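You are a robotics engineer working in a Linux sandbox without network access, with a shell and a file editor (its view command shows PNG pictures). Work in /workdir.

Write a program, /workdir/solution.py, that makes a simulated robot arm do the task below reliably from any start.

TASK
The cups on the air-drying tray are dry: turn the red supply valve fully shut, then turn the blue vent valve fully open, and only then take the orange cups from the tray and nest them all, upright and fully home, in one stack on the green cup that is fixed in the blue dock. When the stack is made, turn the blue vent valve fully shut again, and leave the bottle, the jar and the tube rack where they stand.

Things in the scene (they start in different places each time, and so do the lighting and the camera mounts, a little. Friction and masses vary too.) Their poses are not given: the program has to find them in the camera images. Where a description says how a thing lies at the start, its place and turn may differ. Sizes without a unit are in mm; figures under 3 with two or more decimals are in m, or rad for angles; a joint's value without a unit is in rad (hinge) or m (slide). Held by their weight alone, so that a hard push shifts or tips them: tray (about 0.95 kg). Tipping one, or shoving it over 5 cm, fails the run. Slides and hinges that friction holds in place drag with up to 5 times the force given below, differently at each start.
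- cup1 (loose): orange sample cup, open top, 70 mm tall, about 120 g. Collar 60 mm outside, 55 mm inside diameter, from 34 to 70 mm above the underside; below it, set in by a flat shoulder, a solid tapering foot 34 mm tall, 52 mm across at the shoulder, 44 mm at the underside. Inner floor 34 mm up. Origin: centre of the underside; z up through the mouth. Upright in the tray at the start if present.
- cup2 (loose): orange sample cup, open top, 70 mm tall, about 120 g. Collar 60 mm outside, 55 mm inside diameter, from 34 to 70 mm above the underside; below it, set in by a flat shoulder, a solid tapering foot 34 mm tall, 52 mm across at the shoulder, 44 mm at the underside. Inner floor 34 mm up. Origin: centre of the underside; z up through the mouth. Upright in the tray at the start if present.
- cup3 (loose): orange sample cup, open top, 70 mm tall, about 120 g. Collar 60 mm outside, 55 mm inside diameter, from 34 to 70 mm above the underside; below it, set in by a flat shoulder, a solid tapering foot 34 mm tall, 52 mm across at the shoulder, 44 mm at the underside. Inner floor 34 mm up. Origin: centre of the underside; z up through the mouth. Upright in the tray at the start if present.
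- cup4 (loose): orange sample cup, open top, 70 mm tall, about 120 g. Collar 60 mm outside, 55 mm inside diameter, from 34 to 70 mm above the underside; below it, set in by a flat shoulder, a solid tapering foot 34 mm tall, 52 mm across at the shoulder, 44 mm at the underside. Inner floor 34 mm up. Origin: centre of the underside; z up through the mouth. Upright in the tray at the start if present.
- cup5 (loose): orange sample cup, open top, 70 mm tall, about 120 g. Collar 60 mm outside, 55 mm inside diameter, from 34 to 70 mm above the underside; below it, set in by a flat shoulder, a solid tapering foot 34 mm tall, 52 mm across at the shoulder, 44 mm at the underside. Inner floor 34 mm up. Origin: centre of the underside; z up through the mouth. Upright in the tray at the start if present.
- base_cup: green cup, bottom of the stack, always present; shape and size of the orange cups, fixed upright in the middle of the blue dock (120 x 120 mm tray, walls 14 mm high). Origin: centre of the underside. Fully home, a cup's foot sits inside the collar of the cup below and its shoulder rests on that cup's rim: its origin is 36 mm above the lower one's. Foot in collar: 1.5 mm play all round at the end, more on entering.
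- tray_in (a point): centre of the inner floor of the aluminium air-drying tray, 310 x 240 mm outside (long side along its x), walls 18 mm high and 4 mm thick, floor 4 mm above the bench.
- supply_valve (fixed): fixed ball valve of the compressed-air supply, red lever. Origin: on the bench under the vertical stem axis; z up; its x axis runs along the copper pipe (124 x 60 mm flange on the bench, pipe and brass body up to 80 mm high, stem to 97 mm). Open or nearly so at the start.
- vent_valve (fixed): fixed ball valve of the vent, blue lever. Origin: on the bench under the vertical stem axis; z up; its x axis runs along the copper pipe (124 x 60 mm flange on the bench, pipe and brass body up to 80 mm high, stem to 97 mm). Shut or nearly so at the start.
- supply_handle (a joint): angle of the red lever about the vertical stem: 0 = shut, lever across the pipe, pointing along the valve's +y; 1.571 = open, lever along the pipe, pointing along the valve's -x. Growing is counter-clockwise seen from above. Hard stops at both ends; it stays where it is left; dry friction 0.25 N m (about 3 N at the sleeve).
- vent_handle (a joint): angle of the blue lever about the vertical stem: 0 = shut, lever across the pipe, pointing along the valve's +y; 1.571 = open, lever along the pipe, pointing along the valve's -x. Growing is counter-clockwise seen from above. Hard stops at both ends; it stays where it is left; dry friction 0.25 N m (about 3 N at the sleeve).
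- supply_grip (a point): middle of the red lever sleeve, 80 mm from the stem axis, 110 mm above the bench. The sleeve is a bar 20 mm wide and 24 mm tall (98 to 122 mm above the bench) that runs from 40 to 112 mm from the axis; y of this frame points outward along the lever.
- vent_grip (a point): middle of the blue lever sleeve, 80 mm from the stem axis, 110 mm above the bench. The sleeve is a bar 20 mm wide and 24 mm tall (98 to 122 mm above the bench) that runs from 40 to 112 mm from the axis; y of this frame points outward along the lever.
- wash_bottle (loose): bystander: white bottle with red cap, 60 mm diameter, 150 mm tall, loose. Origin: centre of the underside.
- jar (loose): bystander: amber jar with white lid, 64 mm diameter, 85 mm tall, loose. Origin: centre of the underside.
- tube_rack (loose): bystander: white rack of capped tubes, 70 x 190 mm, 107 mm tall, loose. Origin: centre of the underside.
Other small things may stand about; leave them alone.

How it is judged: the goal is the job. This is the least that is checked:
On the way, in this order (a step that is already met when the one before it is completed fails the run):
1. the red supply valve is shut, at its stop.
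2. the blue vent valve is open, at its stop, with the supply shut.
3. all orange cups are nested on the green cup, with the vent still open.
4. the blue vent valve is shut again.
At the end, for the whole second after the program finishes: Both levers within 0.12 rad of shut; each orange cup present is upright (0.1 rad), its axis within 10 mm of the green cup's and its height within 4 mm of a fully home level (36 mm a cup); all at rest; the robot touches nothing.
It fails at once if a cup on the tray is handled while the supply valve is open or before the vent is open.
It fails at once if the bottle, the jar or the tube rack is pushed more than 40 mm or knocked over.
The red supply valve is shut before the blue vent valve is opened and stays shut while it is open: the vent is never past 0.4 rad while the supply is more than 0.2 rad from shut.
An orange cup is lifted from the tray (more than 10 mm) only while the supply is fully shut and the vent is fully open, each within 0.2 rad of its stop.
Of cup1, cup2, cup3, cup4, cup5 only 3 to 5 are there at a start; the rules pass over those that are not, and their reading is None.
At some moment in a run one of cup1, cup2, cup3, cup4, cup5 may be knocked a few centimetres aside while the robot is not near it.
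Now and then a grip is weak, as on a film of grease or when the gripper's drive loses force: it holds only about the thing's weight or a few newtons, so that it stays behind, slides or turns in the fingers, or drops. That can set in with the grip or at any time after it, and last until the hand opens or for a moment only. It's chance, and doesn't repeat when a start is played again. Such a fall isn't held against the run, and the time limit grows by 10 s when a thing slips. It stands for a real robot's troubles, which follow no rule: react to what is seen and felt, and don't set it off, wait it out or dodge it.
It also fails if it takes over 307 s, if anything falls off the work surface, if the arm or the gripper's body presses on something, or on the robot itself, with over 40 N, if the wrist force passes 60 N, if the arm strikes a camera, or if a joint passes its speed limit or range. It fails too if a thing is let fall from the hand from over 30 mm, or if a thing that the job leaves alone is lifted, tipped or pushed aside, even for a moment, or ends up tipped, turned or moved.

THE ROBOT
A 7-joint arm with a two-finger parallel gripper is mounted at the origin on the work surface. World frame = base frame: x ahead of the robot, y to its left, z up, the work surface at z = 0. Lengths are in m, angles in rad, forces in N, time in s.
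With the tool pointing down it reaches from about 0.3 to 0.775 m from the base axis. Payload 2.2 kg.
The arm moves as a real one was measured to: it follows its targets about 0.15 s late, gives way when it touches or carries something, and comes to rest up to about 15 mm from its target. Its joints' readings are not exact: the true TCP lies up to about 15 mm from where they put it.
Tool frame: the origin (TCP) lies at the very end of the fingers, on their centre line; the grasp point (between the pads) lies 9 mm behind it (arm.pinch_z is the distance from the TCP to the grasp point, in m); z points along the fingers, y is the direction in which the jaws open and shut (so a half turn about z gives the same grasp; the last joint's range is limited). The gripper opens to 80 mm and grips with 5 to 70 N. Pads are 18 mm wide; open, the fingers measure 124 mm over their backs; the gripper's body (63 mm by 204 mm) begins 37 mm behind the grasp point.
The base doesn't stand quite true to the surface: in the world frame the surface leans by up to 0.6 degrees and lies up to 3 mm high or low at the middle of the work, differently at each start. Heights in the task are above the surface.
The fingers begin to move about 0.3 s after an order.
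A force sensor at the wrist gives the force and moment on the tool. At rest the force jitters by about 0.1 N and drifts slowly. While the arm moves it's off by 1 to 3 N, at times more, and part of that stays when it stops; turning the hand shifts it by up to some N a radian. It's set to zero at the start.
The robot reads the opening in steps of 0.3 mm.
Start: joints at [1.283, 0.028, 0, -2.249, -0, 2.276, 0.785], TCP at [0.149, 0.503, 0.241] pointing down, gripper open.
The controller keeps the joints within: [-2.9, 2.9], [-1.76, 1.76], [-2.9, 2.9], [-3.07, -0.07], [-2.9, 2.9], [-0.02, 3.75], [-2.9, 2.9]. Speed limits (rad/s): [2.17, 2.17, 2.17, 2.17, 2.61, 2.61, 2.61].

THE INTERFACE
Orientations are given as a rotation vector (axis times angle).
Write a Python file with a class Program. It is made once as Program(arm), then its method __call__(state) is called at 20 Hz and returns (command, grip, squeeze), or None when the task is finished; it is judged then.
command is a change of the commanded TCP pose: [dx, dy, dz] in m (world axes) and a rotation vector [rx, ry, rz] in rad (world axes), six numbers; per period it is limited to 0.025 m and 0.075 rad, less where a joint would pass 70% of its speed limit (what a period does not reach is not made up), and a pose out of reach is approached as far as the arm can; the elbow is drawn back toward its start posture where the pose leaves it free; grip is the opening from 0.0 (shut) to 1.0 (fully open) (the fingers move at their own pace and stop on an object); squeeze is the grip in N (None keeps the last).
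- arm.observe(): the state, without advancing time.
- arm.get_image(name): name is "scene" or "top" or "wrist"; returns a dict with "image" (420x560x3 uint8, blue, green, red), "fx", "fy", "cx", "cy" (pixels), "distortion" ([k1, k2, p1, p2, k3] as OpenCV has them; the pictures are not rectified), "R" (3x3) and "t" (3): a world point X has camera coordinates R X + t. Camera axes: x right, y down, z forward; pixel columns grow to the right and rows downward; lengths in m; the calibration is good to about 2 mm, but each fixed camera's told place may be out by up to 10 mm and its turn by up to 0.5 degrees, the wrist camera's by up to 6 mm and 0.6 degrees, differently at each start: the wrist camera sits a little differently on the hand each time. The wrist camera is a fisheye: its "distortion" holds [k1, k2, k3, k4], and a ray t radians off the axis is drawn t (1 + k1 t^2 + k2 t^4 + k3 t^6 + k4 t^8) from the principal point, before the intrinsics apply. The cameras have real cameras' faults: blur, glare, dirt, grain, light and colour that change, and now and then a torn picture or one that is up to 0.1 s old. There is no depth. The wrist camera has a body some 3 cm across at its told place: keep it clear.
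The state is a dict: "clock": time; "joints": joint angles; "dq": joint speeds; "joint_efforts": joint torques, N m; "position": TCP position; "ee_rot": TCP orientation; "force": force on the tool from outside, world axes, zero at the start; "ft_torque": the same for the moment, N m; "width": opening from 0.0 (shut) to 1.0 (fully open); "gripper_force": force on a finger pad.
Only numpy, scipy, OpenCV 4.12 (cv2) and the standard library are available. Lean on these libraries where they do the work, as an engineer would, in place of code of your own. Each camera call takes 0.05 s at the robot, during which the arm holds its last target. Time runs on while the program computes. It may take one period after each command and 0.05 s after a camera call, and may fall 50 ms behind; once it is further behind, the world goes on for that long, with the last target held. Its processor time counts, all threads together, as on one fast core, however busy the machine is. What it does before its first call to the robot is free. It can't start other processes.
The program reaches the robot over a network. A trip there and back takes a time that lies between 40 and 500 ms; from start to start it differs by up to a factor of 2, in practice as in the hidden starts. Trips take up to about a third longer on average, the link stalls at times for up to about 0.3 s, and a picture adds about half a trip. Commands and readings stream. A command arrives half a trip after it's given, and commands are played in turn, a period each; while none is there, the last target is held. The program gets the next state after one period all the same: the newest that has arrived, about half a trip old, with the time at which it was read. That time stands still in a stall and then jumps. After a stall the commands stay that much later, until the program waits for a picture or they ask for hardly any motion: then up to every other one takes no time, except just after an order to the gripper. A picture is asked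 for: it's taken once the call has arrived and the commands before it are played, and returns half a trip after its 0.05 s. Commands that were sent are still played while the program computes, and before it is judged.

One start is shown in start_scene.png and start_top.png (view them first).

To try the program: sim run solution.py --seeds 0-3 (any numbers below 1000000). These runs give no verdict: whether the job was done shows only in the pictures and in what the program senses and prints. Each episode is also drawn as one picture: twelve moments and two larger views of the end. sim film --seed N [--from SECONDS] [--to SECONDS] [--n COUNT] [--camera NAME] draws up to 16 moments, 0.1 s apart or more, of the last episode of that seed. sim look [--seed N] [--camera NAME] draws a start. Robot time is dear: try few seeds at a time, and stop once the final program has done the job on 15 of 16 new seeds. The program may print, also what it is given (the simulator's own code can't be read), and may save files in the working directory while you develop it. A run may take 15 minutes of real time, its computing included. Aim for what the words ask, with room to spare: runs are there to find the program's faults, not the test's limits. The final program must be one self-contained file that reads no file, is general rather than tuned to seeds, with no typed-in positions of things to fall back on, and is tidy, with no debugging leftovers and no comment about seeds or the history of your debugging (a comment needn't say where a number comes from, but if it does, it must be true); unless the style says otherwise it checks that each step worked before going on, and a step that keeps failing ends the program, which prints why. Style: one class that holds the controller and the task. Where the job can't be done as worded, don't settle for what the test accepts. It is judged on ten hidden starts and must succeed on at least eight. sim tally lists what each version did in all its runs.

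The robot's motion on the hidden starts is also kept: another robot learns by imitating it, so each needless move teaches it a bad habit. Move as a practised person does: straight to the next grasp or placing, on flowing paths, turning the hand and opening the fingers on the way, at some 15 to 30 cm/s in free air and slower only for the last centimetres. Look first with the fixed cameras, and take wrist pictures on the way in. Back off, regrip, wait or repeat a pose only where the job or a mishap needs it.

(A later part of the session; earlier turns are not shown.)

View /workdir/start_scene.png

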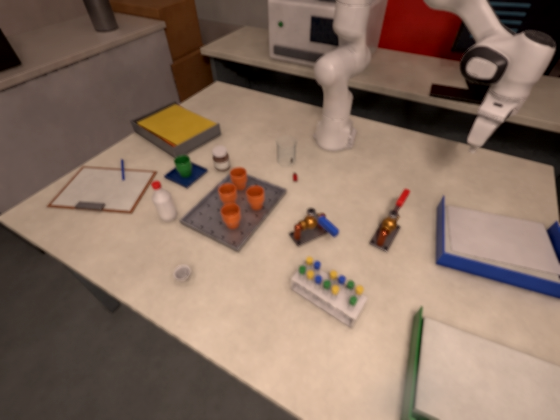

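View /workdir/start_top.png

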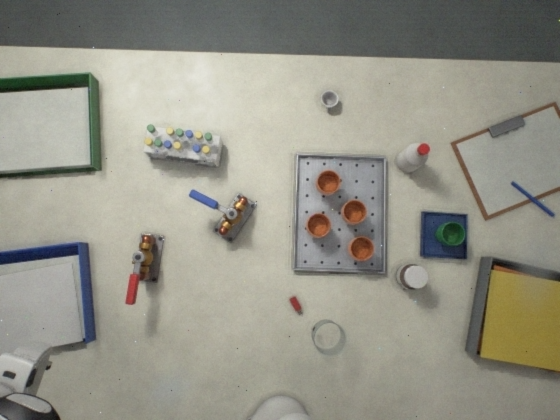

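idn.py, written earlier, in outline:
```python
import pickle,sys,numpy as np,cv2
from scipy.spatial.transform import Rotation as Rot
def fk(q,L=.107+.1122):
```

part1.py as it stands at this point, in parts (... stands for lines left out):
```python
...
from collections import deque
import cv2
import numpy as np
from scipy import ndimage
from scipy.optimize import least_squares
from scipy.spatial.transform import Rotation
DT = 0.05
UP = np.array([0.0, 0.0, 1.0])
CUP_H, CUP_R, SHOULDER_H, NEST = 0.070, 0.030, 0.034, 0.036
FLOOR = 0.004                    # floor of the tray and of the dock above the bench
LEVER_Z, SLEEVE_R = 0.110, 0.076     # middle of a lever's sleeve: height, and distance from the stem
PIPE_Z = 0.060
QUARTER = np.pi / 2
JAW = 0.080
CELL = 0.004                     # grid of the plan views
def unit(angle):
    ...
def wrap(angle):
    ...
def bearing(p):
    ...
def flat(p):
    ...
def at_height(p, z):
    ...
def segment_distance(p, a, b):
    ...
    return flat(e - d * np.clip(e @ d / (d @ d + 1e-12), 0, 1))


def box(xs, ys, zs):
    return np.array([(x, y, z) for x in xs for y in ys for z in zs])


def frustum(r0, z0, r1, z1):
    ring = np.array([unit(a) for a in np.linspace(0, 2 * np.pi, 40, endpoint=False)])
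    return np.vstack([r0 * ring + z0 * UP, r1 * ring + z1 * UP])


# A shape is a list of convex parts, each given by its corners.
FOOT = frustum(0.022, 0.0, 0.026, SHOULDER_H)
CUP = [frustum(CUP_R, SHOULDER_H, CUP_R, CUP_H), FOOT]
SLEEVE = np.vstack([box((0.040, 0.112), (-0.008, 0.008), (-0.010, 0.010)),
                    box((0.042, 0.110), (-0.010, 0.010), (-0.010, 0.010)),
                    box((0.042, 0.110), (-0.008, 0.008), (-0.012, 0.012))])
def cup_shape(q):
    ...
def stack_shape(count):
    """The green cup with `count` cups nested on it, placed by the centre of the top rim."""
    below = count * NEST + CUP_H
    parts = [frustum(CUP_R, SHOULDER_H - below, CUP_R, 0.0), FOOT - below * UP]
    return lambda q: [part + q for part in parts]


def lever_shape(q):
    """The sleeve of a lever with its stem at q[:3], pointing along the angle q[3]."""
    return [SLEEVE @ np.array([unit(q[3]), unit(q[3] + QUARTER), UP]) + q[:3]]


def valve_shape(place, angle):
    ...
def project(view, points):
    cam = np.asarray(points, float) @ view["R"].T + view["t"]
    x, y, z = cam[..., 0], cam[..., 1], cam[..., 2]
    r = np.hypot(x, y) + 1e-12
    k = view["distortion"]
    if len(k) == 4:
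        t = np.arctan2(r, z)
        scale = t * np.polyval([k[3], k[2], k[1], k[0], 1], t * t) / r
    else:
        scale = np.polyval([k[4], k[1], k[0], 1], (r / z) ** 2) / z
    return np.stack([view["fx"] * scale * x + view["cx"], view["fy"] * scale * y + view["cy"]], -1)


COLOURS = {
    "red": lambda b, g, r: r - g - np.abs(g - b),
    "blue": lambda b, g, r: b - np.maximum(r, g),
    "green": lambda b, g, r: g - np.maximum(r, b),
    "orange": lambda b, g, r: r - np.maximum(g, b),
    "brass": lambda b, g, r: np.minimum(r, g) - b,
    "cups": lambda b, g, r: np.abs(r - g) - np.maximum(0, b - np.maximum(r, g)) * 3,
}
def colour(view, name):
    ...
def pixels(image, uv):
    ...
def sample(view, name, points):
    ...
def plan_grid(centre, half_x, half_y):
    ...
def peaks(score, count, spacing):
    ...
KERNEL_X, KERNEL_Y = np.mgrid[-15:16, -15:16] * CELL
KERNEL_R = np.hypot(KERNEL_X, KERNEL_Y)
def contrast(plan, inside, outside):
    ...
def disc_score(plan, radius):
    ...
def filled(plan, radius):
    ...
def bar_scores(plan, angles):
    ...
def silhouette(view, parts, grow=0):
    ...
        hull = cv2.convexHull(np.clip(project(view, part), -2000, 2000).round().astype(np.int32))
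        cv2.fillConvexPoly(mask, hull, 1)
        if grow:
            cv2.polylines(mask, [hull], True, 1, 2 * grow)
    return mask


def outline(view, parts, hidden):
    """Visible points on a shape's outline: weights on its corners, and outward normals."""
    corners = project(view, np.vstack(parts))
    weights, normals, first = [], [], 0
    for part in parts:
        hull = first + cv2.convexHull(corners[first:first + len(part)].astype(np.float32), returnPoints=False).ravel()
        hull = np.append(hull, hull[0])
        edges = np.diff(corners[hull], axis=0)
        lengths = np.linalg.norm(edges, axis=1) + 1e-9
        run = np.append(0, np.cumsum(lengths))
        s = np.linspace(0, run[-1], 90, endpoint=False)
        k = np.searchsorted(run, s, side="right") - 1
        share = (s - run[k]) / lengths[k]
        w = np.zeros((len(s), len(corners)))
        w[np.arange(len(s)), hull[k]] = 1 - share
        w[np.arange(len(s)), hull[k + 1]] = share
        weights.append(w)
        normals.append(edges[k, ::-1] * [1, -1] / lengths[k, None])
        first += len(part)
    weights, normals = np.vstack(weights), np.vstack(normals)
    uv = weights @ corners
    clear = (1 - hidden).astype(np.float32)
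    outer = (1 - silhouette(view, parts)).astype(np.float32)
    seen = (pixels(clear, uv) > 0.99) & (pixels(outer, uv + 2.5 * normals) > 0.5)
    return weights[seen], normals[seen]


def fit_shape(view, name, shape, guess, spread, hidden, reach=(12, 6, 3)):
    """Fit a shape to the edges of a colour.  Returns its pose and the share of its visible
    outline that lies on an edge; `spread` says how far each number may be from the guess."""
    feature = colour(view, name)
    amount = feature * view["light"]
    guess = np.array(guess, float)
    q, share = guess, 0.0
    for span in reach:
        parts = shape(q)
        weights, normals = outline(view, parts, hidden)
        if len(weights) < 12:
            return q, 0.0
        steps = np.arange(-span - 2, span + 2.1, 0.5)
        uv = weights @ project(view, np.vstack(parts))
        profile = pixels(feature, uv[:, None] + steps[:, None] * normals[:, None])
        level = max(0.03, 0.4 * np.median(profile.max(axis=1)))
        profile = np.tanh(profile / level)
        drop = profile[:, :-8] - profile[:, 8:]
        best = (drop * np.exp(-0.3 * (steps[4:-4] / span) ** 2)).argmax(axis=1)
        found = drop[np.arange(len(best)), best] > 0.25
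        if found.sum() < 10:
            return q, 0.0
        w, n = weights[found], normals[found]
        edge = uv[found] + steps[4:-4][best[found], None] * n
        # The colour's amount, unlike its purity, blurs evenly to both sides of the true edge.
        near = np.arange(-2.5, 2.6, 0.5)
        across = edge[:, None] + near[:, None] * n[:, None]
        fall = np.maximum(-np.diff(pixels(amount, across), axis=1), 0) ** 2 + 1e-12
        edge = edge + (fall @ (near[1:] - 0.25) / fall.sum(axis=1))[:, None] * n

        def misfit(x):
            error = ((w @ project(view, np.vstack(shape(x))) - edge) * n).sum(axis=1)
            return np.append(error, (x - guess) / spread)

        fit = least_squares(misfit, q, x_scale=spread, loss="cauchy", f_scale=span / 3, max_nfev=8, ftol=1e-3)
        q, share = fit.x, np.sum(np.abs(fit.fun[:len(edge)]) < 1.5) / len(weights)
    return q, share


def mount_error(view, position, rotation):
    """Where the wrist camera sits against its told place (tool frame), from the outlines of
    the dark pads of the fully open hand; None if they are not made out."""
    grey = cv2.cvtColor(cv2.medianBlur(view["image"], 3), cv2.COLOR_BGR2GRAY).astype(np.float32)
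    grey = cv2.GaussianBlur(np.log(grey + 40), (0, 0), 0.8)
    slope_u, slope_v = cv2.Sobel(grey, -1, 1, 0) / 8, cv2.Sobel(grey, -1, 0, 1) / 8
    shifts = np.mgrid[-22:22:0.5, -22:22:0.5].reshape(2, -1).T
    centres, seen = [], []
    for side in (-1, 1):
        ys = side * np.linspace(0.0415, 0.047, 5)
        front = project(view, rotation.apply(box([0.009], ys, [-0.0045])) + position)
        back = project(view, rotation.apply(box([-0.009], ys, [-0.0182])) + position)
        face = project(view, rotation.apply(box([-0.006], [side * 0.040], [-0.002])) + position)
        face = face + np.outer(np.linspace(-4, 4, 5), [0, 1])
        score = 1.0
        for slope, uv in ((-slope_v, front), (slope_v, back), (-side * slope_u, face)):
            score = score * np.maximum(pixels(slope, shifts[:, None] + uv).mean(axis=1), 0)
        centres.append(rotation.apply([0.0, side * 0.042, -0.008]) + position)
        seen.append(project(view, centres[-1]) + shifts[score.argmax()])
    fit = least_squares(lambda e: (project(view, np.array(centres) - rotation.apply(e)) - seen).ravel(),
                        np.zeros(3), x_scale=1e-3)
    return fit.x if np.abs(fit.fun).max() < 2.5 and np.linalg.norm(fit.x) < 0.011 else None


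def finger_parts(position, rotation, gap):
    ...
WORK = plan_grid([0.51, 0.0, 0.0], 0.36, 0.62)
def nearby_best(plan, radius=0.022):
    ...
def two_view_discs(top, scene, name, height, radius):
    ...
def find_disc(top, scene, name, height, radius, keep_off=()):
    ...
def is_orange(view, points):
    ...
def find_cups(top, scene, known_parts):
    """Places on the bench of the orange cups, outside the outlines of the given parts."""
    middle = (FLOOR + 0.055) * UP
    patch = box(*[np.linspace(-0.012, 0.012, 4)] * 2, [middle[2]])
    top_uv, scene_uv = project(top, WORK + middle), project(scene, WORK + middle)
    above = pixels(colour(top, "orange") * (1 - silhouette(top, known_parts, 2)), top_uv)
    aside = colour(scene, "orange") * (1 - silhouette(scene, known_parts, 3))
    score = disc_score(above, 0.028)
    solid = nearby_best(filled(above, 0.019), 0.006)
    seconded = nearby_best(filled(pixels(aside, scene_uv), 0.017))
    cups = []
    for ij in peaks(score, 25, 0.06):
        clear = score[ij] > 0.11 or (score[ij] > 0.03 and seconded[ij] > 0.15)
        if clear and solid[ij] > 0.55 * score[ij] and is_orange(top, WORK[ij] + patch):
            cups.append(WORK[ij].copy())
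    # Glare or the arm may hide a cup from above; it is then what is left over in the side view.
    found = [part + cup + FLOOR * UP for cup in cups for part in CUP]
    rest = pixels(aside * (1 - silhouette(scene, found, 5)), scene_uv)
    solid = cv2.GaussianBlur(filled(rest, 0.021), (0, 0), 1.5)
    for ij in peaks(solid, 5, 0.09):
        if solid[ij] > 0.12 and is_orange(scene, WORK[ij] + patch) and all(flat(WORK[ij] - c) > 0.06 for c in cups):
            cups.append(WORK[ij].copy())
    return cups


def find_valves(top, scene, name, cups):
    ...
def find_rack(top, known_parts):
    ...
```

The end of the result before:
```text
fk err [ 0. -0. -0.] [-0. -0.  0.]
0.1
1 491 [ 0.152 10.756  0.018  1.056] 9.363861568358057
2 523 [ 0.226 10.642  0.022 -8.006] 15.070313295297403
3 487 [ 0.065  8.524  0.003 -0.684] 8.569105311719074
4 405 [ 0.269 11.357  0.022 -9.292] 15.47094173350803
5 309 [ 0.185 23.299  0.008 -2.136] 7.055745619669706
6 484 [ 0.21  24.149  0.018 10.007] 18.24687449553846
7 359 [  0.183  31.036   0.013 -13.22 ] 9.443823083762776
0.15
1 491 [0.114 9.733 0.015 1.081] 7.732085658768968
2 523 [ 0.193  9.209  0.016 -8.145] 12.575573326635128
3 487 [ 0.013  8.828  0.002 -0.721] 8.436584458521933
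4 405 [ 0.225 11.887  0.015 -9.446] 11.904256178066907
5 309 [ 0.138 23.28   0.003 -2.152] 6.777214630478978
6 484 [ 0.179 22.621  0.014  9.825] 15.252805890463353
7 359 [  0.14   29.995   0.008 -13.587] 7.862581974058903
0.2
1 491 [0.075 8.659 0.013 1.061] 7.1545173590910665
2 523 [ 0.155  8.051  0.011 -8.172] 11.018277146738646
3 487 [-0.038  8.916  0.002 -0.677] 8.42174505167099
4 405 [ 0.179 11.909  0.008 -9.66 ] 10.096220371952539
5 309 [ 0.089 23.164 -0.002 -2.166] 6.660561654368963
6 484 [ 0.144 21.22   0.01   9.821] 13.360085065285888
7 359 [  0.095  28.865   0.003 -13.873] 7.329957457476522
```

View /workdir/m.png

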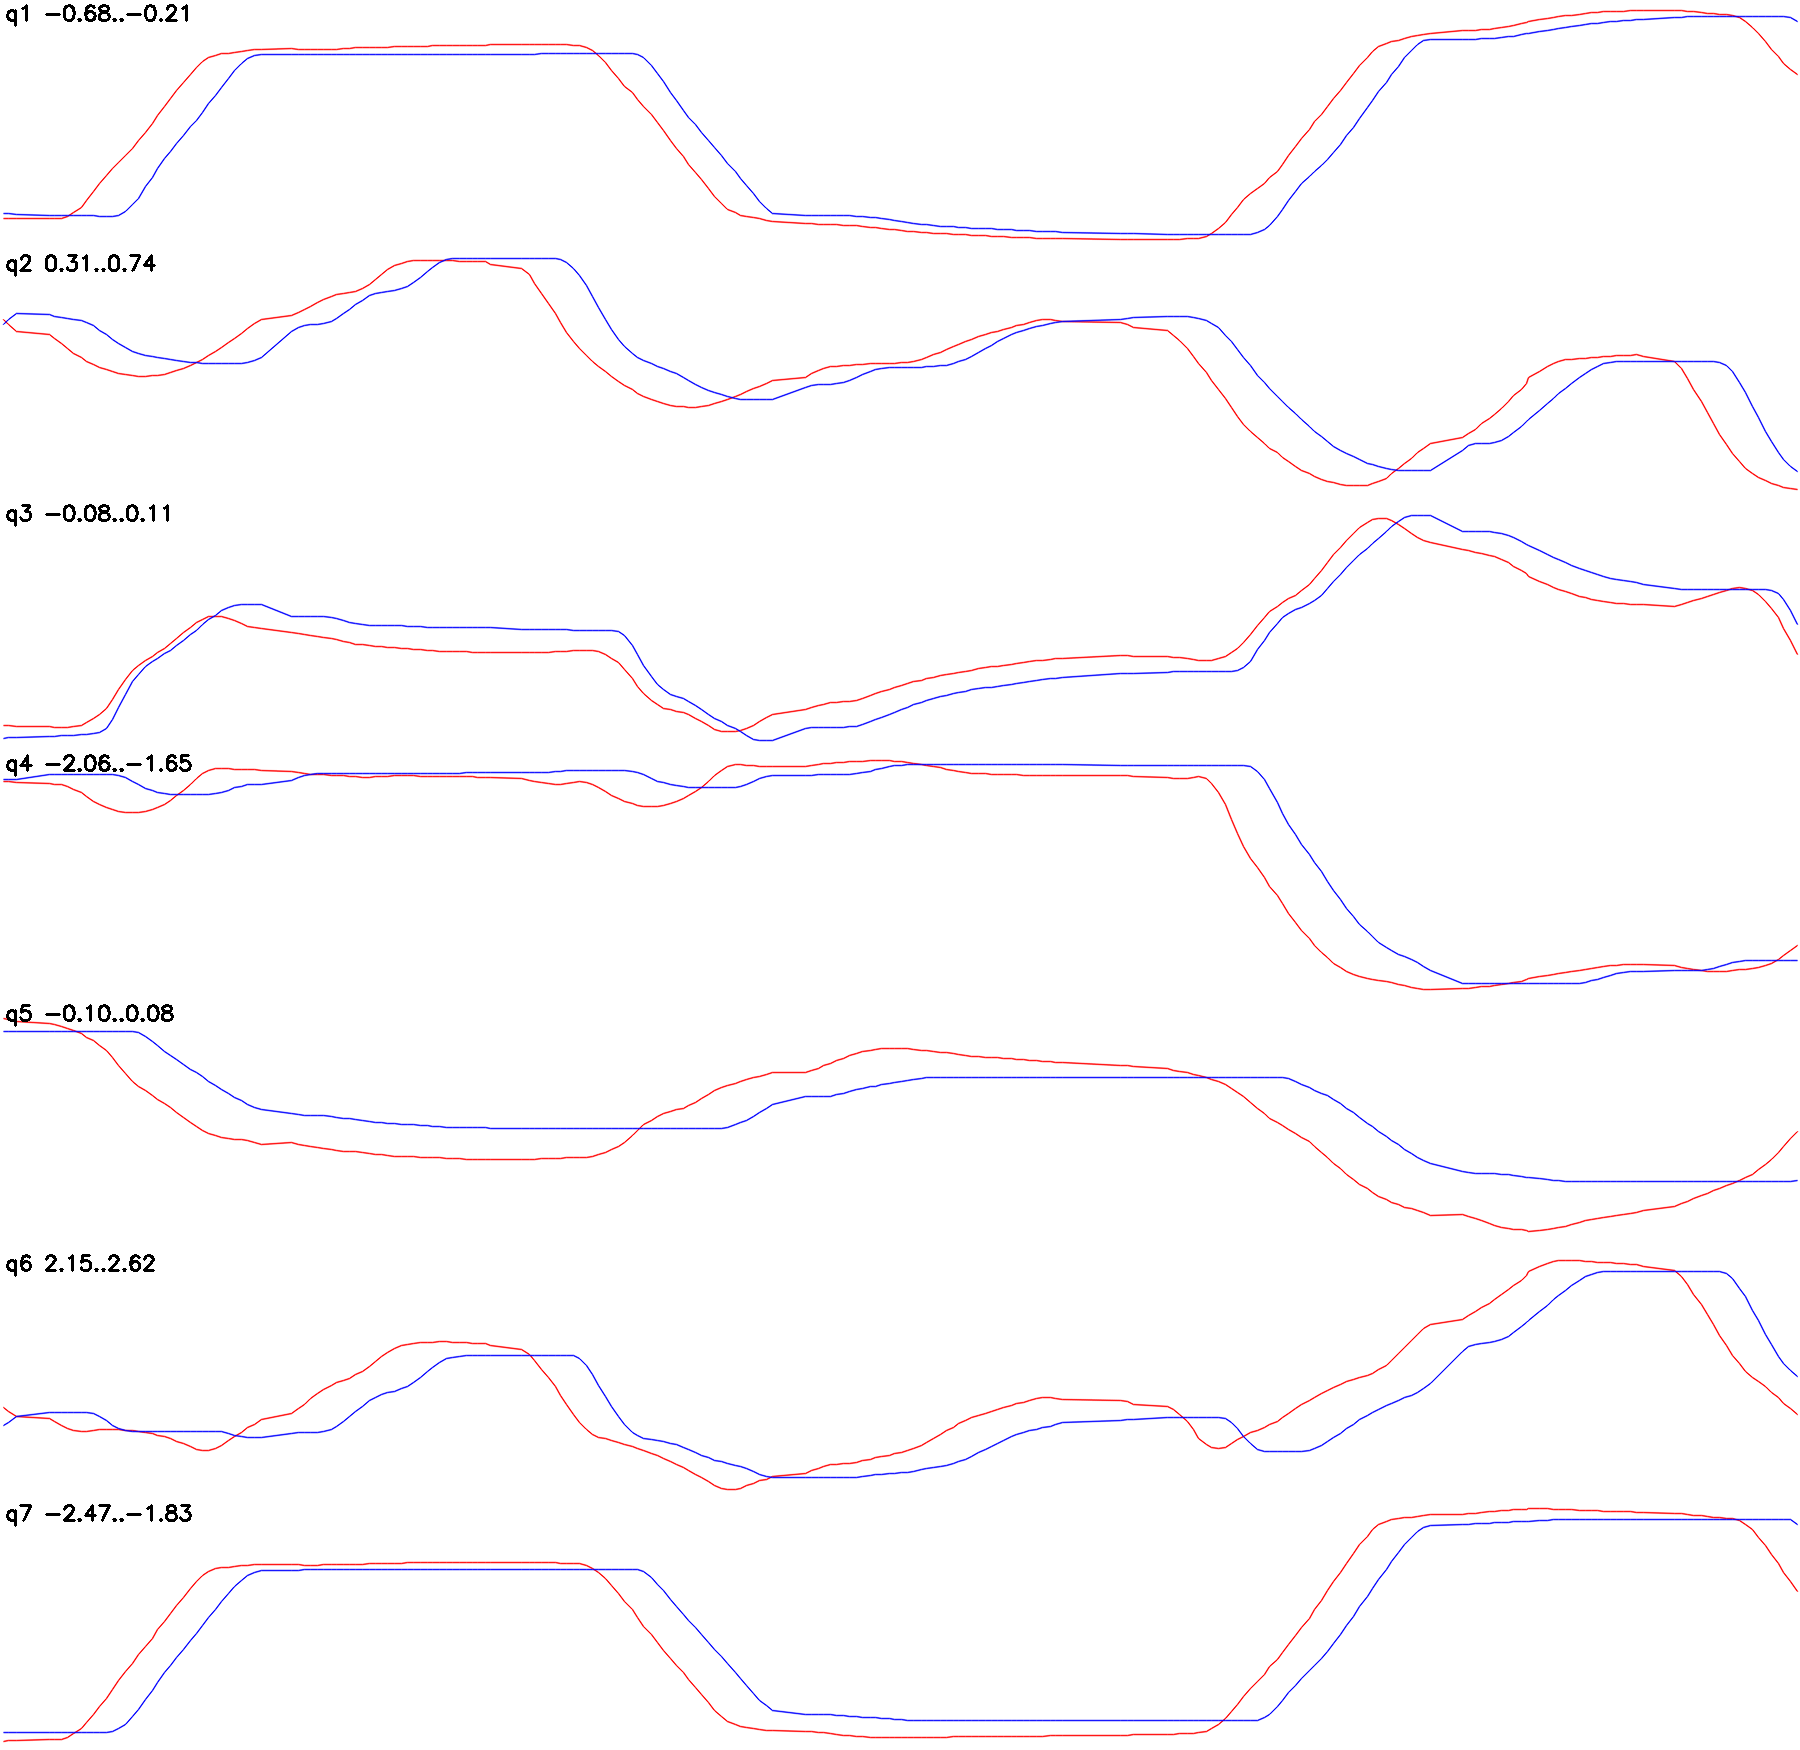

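```bash
cd /workdir; cat > ov.py <<'E'
from part1 import *
import pickle
np.set_printoptions(precision=1,suppress=True,linewidth=200)
def getv(s,t):
    log,views=pickle.load(open('runs/s%s.pk'%s,'rb'))
    return dict(min([x for x in views if x[0]=='wrist'],key=lambda x:abs(x[1]-t))[2])
def draw(v,parts,hid=None,name='orange'):
    hid=v['hidden'] if hid is None else hid
    out=[]
    for o in (v['image'].copy(),cv2.cvtColor(np.clip(colour(v,name)*700,0,255).astype(np.uint8),cv2.COLOR_GRAY2BGR)):
        o=cv2.resize(o,None,fx=2.5,fy=2.5)
        w,n=outline(v,parts,hid)
        for u in w@project(v,np.vstack(parts)): cv2.circle(o,(int(u[0]*2.5+1),int(u[1]*2.5+1)),1,(255,255,0),-1)
        out.append(o[400:860,400:860])
    return np.vstack(out)
if __name__=='__main__':
    out=[]
    v=getv(4,16.7); out.append(draw(v,cup_shape(np.array([.536,-.2042,.0586]))))
    for t in (18.7,35,28.2):
        v=getv(4,t); p,R=v['hand']; q,sh=fit_shape(v,'orange',cup_shape,p+R.apply([0,0,-.021]),[.005,.005,.003],v['hidden']); print(R.inv().apply(q-p)*1e3,sh); out.append(draw(v,cup_shape(q)))
    cv2.imwrite('m.png',np.hstack(out))
E
python3 ov.py; python3 - <<'E'
from idn import *
T,Q,QC,F,DQ,TAU=load(4)
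q0=np.array([1.283,0.028,0,-2.249,0,2.276,0.785]); A=[];B=[]
for q,dq in zip(Q,DQ):
    J=fk(q)[2]; n=np.linalg.svd(J)[2][-1]; n*=np.sign(n[0]); A.append([n@(q0-q),n[2]*(-q[2])]);B.append(n@dq)
A=np.array(A);B=np.array(B); print(np.linalg.lstsq(A,B,rcond=None), B.var()*len(B))
print(np.c_[T,A,B,Q[:,2],DQ[:,0],DQ[:,2]][400:700:8])
E
```

View /workdir/m.png

```text
[ -1.5   2.6 -20.7] 0.39215686274509803
[  0.7  -0.2 -19.3] 0.6415094339622641
[  2.5  -1.4 -20.8] 0.4230769230769231
fk err [ 0. -0. -0.] [-0. -0.  0.]
(array([-0.003,  0.727]), array([1.294]), np.int32(2), array([12.149,  2.149])) 3.7619017261144054
[[23.525  0.172  0.007 -0.018  0.011  0.315  0.082]
 [23.925  0.178  0.02   0.017  0.031  0.161 -0.001]
 [24.517  0.086  0.014 -0.004  0.022  0.    -0.004]
 [24.917 -0.016  0.009 -0.006  0.015 -0.001 -0.   ]
 [25.325 -0.093  0.008 -0.004  0.013 -0.    -0.004]
 [25.717 -0.14   0.007 -0.003  0.013  0.002 -0.001]
 [26.317 -0.14   0.006  0.002  0.011  0.004 -0.   ]
 [26.708  0.031  0.007  0.001  0.011  0.001 -0.   ]
 [27.117  0.159 -0.02  -0.034 -0.03  -0.362 -0.104]
 [27.508  0.252 -0.036 -0.04  -0.053 -0.305 -0.064]
 [27.908  0.304 -0.05  -0.064 -0.074 -0.298 -0.009]
 [28.508  0.272 -0.042  0.017 -0.063  0.001 -0.   ]
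 [28.917  0.23  -0.035 -0.033 -0.053 -0.038  0.04 ]
 [29.317  0.234 -0.026 -0.026 -0.04  -0.02   0.024]
 [29.708  0.168 -0.021 -0.013 -0.032 -0.011  0.013]
 [30.108  0.104 -0.017 -0.014 -0.027 -0.011  0.013]
 [31.125  0.078 -0.013 -0.002 -0.021 -0.002  0.002]
 [31.533  0.125 -0.013  0.    -0.021  0.001 -0.001]
 [31.933  0.349  0.011  0.03   0.017  0.331  0.108]
 [32.325  0.469  0.029 -0.016  0.043  0.259  0.104]
 [32.725  0.512  0.055  0.034  0.082  0.335  0.084]
 [33.125  0.481  0.065 -0.027  0.099  0.    -0.002]
 [33.733  0.31   0.052  0.038  0.084  0.038 -0.04 ]
 [34.125  0.098  0.037  0.039  0.065  0.04  -0.043]
 [34.525 -0.05   0.027  0.024  0.051  0.023 -0.023]
 [35.125 -0.063  0.023  0.003  0.043  0.002 -0.003]
 [35.533  0.03   0.024  0.001  0.042  0.003  0.   ]
 [35.925  0.386  0.017  0.098  0.026 -0.072 -0.176]
 [36.325  0.465 -0.02  -0.015 -0.03  -0.293 -0.094]
 [36.725  0.51  -0.047 -0.05  -0.069 -0.301 -0.071]
 [37.125  0.431 -0.062 -0.071 -0.089 -0.297 -0.022]
 [37.925  0.328 -0.055  0.002 -0.08   0.001  0.001]
 [38.333  0.271 -0.047 -0.042 -0.07  -0.039  0.042]
 [38.725  0.216 -0.037 -0.03  -0.055 -0.02   0.028]
 [39.525  0.196 -0.028 -0.007 -0.043 -0.002  0.009]
 [40.117  0.199 -0.027 -0.006 -0.041 -0.004  0.005]
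 [40.517  0.375 -0.017 -0.102 -0.025  0.021  0.161]
 [40.917  0.662  0.015  0.004  0.022  0.226  0.1  ]]
```

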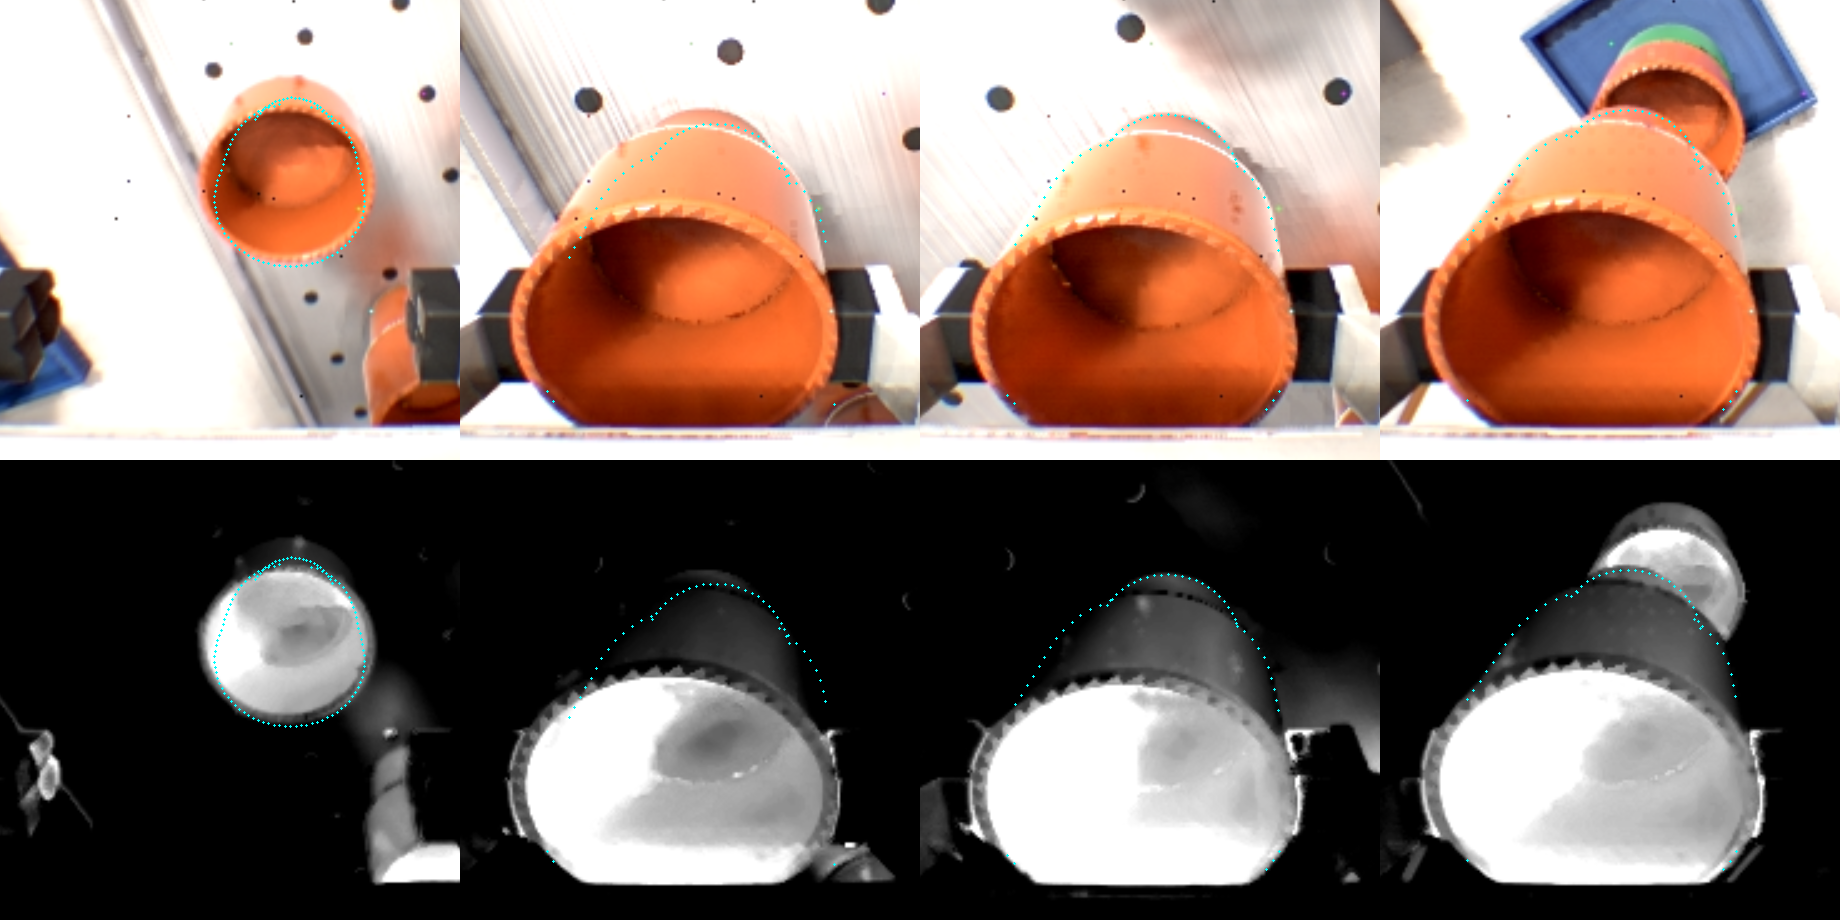

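```bash
cd /workdir; python3 - <<'E'
s=open('part1.py').read()
a=s.index('def frustum('); b=s.index('def lever_shape(')
s=s[:a]+'''def ring(radius, z):
    return np.array([radius * unit(a) + z * UP for a in np.linspace(0, 2 * np.pi, RING, endpoint=False)])


def frustum(r0, z0, r1, z1):
    return np.vstack([ring(r0, z0), ring(r1, z1)])


# A shape is a list of convex parts, each given by its corners.  A lone ring is a cup's mouth.
RING = 40
FOOT = frustum(0.022, -CUP_H, 0.026, SHOULDER_H - CUP_H)
MOUTH = ring(0.0275, 0.0)
CUP = [frustum(CUP_R, SHOULDER_H - CUP_H, CUP_R, 0.0), FOOT, MOUTH]
SLEEVE = np.vstack([box((0.040, 0.112), (-0.008, 0.008), (-0.010, 0.010)),
                    box((0.042, 0.110), (-0.010, 0.010), (-0.010, 0.010)),
                    box((0.042, 0.110), (-0.008, 0.008), (-0.012, 0.012))])


def cup_shape(rim, axis=UP):
    """A cup by the centre of its rim and the direction from its foot to its mouth."""
    side = np.cross(axis, [0.6, 0.8, 0.01]) if abs(axis[2]) > 0.7 else np.cross(axis, UP)
    side = side / np.linalg.norm(side)
    frame = np.array([side, np.cross(axis, side), axis])
    return [part @ frame + rim for part in CUP]


def stack_shape(rim, count):
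    """The green cup with `count` cups nested on it, by the centre of the top rim."""
    below = count * NEST
    return [frustum(CUP_R, SHOULDER_H - CUP_H - below, CUP_R, 0.0) + rim, FOOT + rim - below * UP, MOUTH + rim]


'''+s[b:]
s=s.replace('''    "cups": lambda b, g, r: np.abs(r - g) - np.maximum(0, b - np.maximum(r, g)) * 3,
''','''    "cup": lambda b, g, r: np.minimum(r - b, 3 * (r - g)),
    "stack": lambda b, g, r: np.maximum(np.minimum(r - b, 3 * (r - g)), 2 * (g - np.maximum(r, b))),
''')
a=s.index('def outline('); b=s.index('def mount_error(')
s=s[:a]+'''def outline(view, parts, hidden):
    """Visible points on a shape's outline: their weights on its corners, their outward normals,
    and which of them are on a mouth."""
    corners = project(view, np.vstack(parts))
    weights, normals, mouth, first = [], [], [], 0
    for part in parts:
        hull = first + cv2.convexHull(corners[first:first + len(part)].astype(np.float32), returnPoints=False).ravel()
        hull = np.append(hull, hull[0])
        edges = np.diff(corners[hull], axis=0)
        lengths = np.linalg.norm(edges, axis=1) + 1e-9
        run = np.append(0, np.cumsum(lengths))
        s = np.linspace(0, run[-1], int(np.clip(run[-1] / 4, 30, 110)), endpoint=False)
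        k = np.searchsorted(run, s, side="right") - 1
        share = (s - run[k]) / lengths[k]
        w = np.zeros((len(s), len(corners)))
        w[np.arange(len(s)), hull[k]] = 1 - share
        w[np.arange(len(s)), hull[k + 1]] = share
        weights.append(w)
        normals.append(edges[k, ::-1] * [1, -1] / lengths[k, None])
        mouth += [len(part) == RING] * len(s)
        first += len(part)
    weights, normals, mouth = np.vstack(weights), np.vstack(normals), np.array(mouth)
    uv = weights @ corners
    outer = pixels(1 - silhouette(view, parts), uv + 2 * normals) > 0
    # A mouth is clearest where the cup's own wall, not the background, lies beyond it.
    walled = pixels(silhouette(view, parts), uv + 7 * normals) > 0
    seen = (pixels(1 - hidden, uv) > 0) & np.where(mouth, walled, outer)
    return weights[seen], normals[seen], mouth[seen]


def fit_shape(view, name, shape, guess, spread, hidden, search=12):
    """Fit shape(q) to the edges of a colour, within `search` pixels of the guess.  `spread` says how
    far each number may be off.  Returns q and the share of the visible outline that lies on an edge."""
    purity = colour(view, name)
    amount = purity * view["light"]
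    coloured = np.log(purity + 0.06)
    shaded = -1.5 * np.log(np.maximum(view["light"] - amount, 0) + 0.15) + 2 * purity
    guess, spread = np.array(guess, float), np.array(spread)
    q, share = guess, 0.0
    for span in (0, 6, 4, 2.5):
        parts = shape(q)
        weights, normals, mouth = outline(view, parts, hidden)
        if len(weights) < 12:
            return q, 0.0
        uv = weights @ project(view, np.vstack(parts))

        def along(images, points, steps):
            across = points[..., None, :] + steps[:, None] * normals[:, None]
            return np.where(mouth[:, None], pixels(images[1], across), pixels(images[0], across))

        if span == 0:
            shifts = np.mgrid[-search:search + 1:2, -search:search + 1:2].reshape(2, -1).T
            sides = [uv + shifts[:, None] + d * normals for d in (-2.5, 2.5)]
            inner, outer = (np.where(mouth, pixels(shaded, p), pixels(coloured, p)) for p in sides)
            edge = uv + shifts[np.tanh(inner - outer).sum(axis=1).argmax()]
            found = np.ones(len(uv), bool)
        else:
            steps = np.arange(-span - 1.5, span + 1.6, 0.5)
            profile = along((coloured, shaded), uv, steps)
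            drop = profile[:, :-6] - profile[:, 6:]
            best = (drop * np.exp(-0.5 * (steps[3:-3] / span) ** 2)).argmax(axis=1)
            found = drop[np.arange(len(best)), best] > 0.2
            edge = uv + steps[3:-3][best, None] * normals
            # The colour's amount, unlike its purity, blurs evenly to both sides of the true edge.
            near = np.arange(-2, 2.1, 0.5)
            fall = np.maximum(-np.diff(along((amount, shaded), edge, near), axis=1), 0) ** 2 + 1e-12
            edge = edge + (fall @ (near[1:] - 0.25) / fall.sum(axis=1))[:, None] * normals
        if found.sum() < 10:
            return q, 0.0
        soft = span / 3 or 10.0

        def errors(x):
            return ((weights @ project(view, np.vstack(shape(x))) - edge) * normals).sum(axis=1)[found]

        def misfit(x):
            e = errors(x) / soft
            return np.append((0.6 if span else 0.1) * soft * np.sign(e) * np.sqrt(np.log1p(e * e)), (x - guess) / spread)

        q = least_squares(misfit, q, x_scale=spread, max_nfev=5, ftol=1e-2).x
        share = np.sum(np.abs(errors(q)) < 1.5) / len(weights)
    return q, share


'''+s[b:]
s=s.replace("found = [part + cup + FLOOR * UP for cup in cups for part in CUP]","found = [part for cup in cups for part in cup_shape(cup + (FLOOR + CUP_H) * UP)]")
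open('part1.py','w').write(s)
E
cat > ov.py <<'E'
from part1 import *
import pickle,time
np.set_printoptions(precision=1,suppress=True,linewidth=200)
def getv(s,t):
    log,views=pickle.load(open('runs/s%s.pk'%s,'rb'))
    return dict(min([x for x in views if x[0]=='wrist'],key=lambda x:abs(x[1]-t))[2])
def draw(v,parts,hid=None):
    hid=v['hidden'] if hid is None else hid
    o=cv2.resize(v['image'],None,fx=2.5,fy=2.5)
    w,n,m=outline(v,parts,hid)
    for u in w@project(v,np.vstack(parts)): cv2.circle(o,(int(u[0]*2.5+1),int(u[1]*2.5+1)),1,(255,255,0),-1)
    return o[400:860,400:860]
def grid(out,k=4):
    while len(out)%k: out.append(out[0]*0)
    cv2.imwrite('m.png',np.vstack([np.hstack(out[i:i+k]) for i in range(0,len(out),k)]))
if __name__=='__main__':
    out=[]
    for t,g in ((16.7,[.522,-.199,.075]),(17,[.522,-.199,.075]),(24.2,[.652,-.191,.082]),(33.3,[.59,-.111,.083])):
        v=getv(4,t); t0=time.time(); q,sh=fit_shape(v,'cup',cup_shape,g,[.01,.01,.008],v['hidden']); print(q*1e3,sh,time.time()-t0); out.append(draw(v,cup_shape(q)))
    rim=np.array([.5265,-.4245,.0845])
    for t,n in ((18.7,-1),(20.8,0),(26,-1),(28.2,1),(35,-1),(37.7,2),(44.3,-1),(47,3)):
        v=getv(4,t); p,R=v['hand']; sh_=lambda q:cup_shape(p+R.apply(q[:3]),R.apply([np.sin(q[3]),0,-np.cos(q[3])]))
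        hid=v['hidden']
        if n>0: hid=hid|(silhouette(v,stack_shape(rim+n*NEST*UP,n),4)&(1-silhouette(v,sh_([0,0,-.021,0])[2:],8)))
        t0=time.time();q,sh=fit_shape(v,'cup',sh_,[0,0,-.021,0],[.003,.001,.004,.05],hid); print(t,q*1e3,round(sh,2),time.time()-t0); o=draw(v,sh_(q),hid)
        if n>=0:
            hid=v['hidden']|silhouette(v,sh_(q),3); r,sh=fit_shape(v,'stack',lambda r:stack_shape(r,n),rim+n*NEST*UP,[.01,.01,.003],hid,20); print('    stack',(r-n*NEST*UP)*1e3,sh); o=np.maximum(o,draw(v,stack_shape(r,n),hid))
        out.append(o)
    for t,n in ((22.3,1),(31,2),(39.8,3),(58.1,5)):
        v=getv(4,t); r,sh=fit_shape(v,'stack',lambda r:stack_shape(r,n),rim+n*NEST*UP,[.005,.005,.004],v['hidden']); print('after',(r-n*NEST*UP)*1e3,sh); out.append(draw(v,stack_shape(r,n)))
    grid(out)
E
python3 ov.py
```

View /workdir/m.png

```text
[ 520.  -195.4   81.5] 0.9078947368421053 0.021852493286132812
[ 520.1 -195.    81.7] 0.8823529411764706 0.02097034454345703
[ 649.7 -194.7   82.8] 0.9733333333333334 0.019030094146728516
[ 589.6 -110.8   80.2] 0.9054054054054054 0.024756908416748047
18.7 [  3.1  -0.2 -19.3   7.3] 0.67 0.04050469398498535
20.8 [  2.9  -0.1 -19.    7.5] 0.96 0.03701043128967285
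    stack [ 528.4 -424.1   83. ] 0.9347826086956522
26 [  2.6  -0.6 -21.3  -1.7] 0.94 0.04033303260803223
28.2 [  4.5  -0.4 -20.7  45.9] 0.95 0.0384061336517334
    stack [ 527.2 -424.9   83.1] 0.851063829787234
35 [  1.6  -0.4 -19.5   2. ] 0.71 0.04231595993041992
37.7 [  1.   -0.3 -19.2  38.8] 0.96 0.03918766975402832
    stack [ 527.8 -424.9   83.6] 0.7959183673469388
44.3 [  2.9  -0.2 -20.7  11.5] 0.91 0.02746272087097168
47 [  2.4  -0.3 -20.5  37.7] 0.94 0.023512840270996094
    stack [ 526.4 -425.4   81.8] 0.7291666666666666
after [ 529.3 -423.5   84.5] 0.4485981308411215
after [ 529.6 -422.8   83.9] 0.6936936936936937
after [ 527.8 -423.6   83.4] 0.7714285714285715
after [ 528.4 -423.2   83.6] 0.5294117647058824
```

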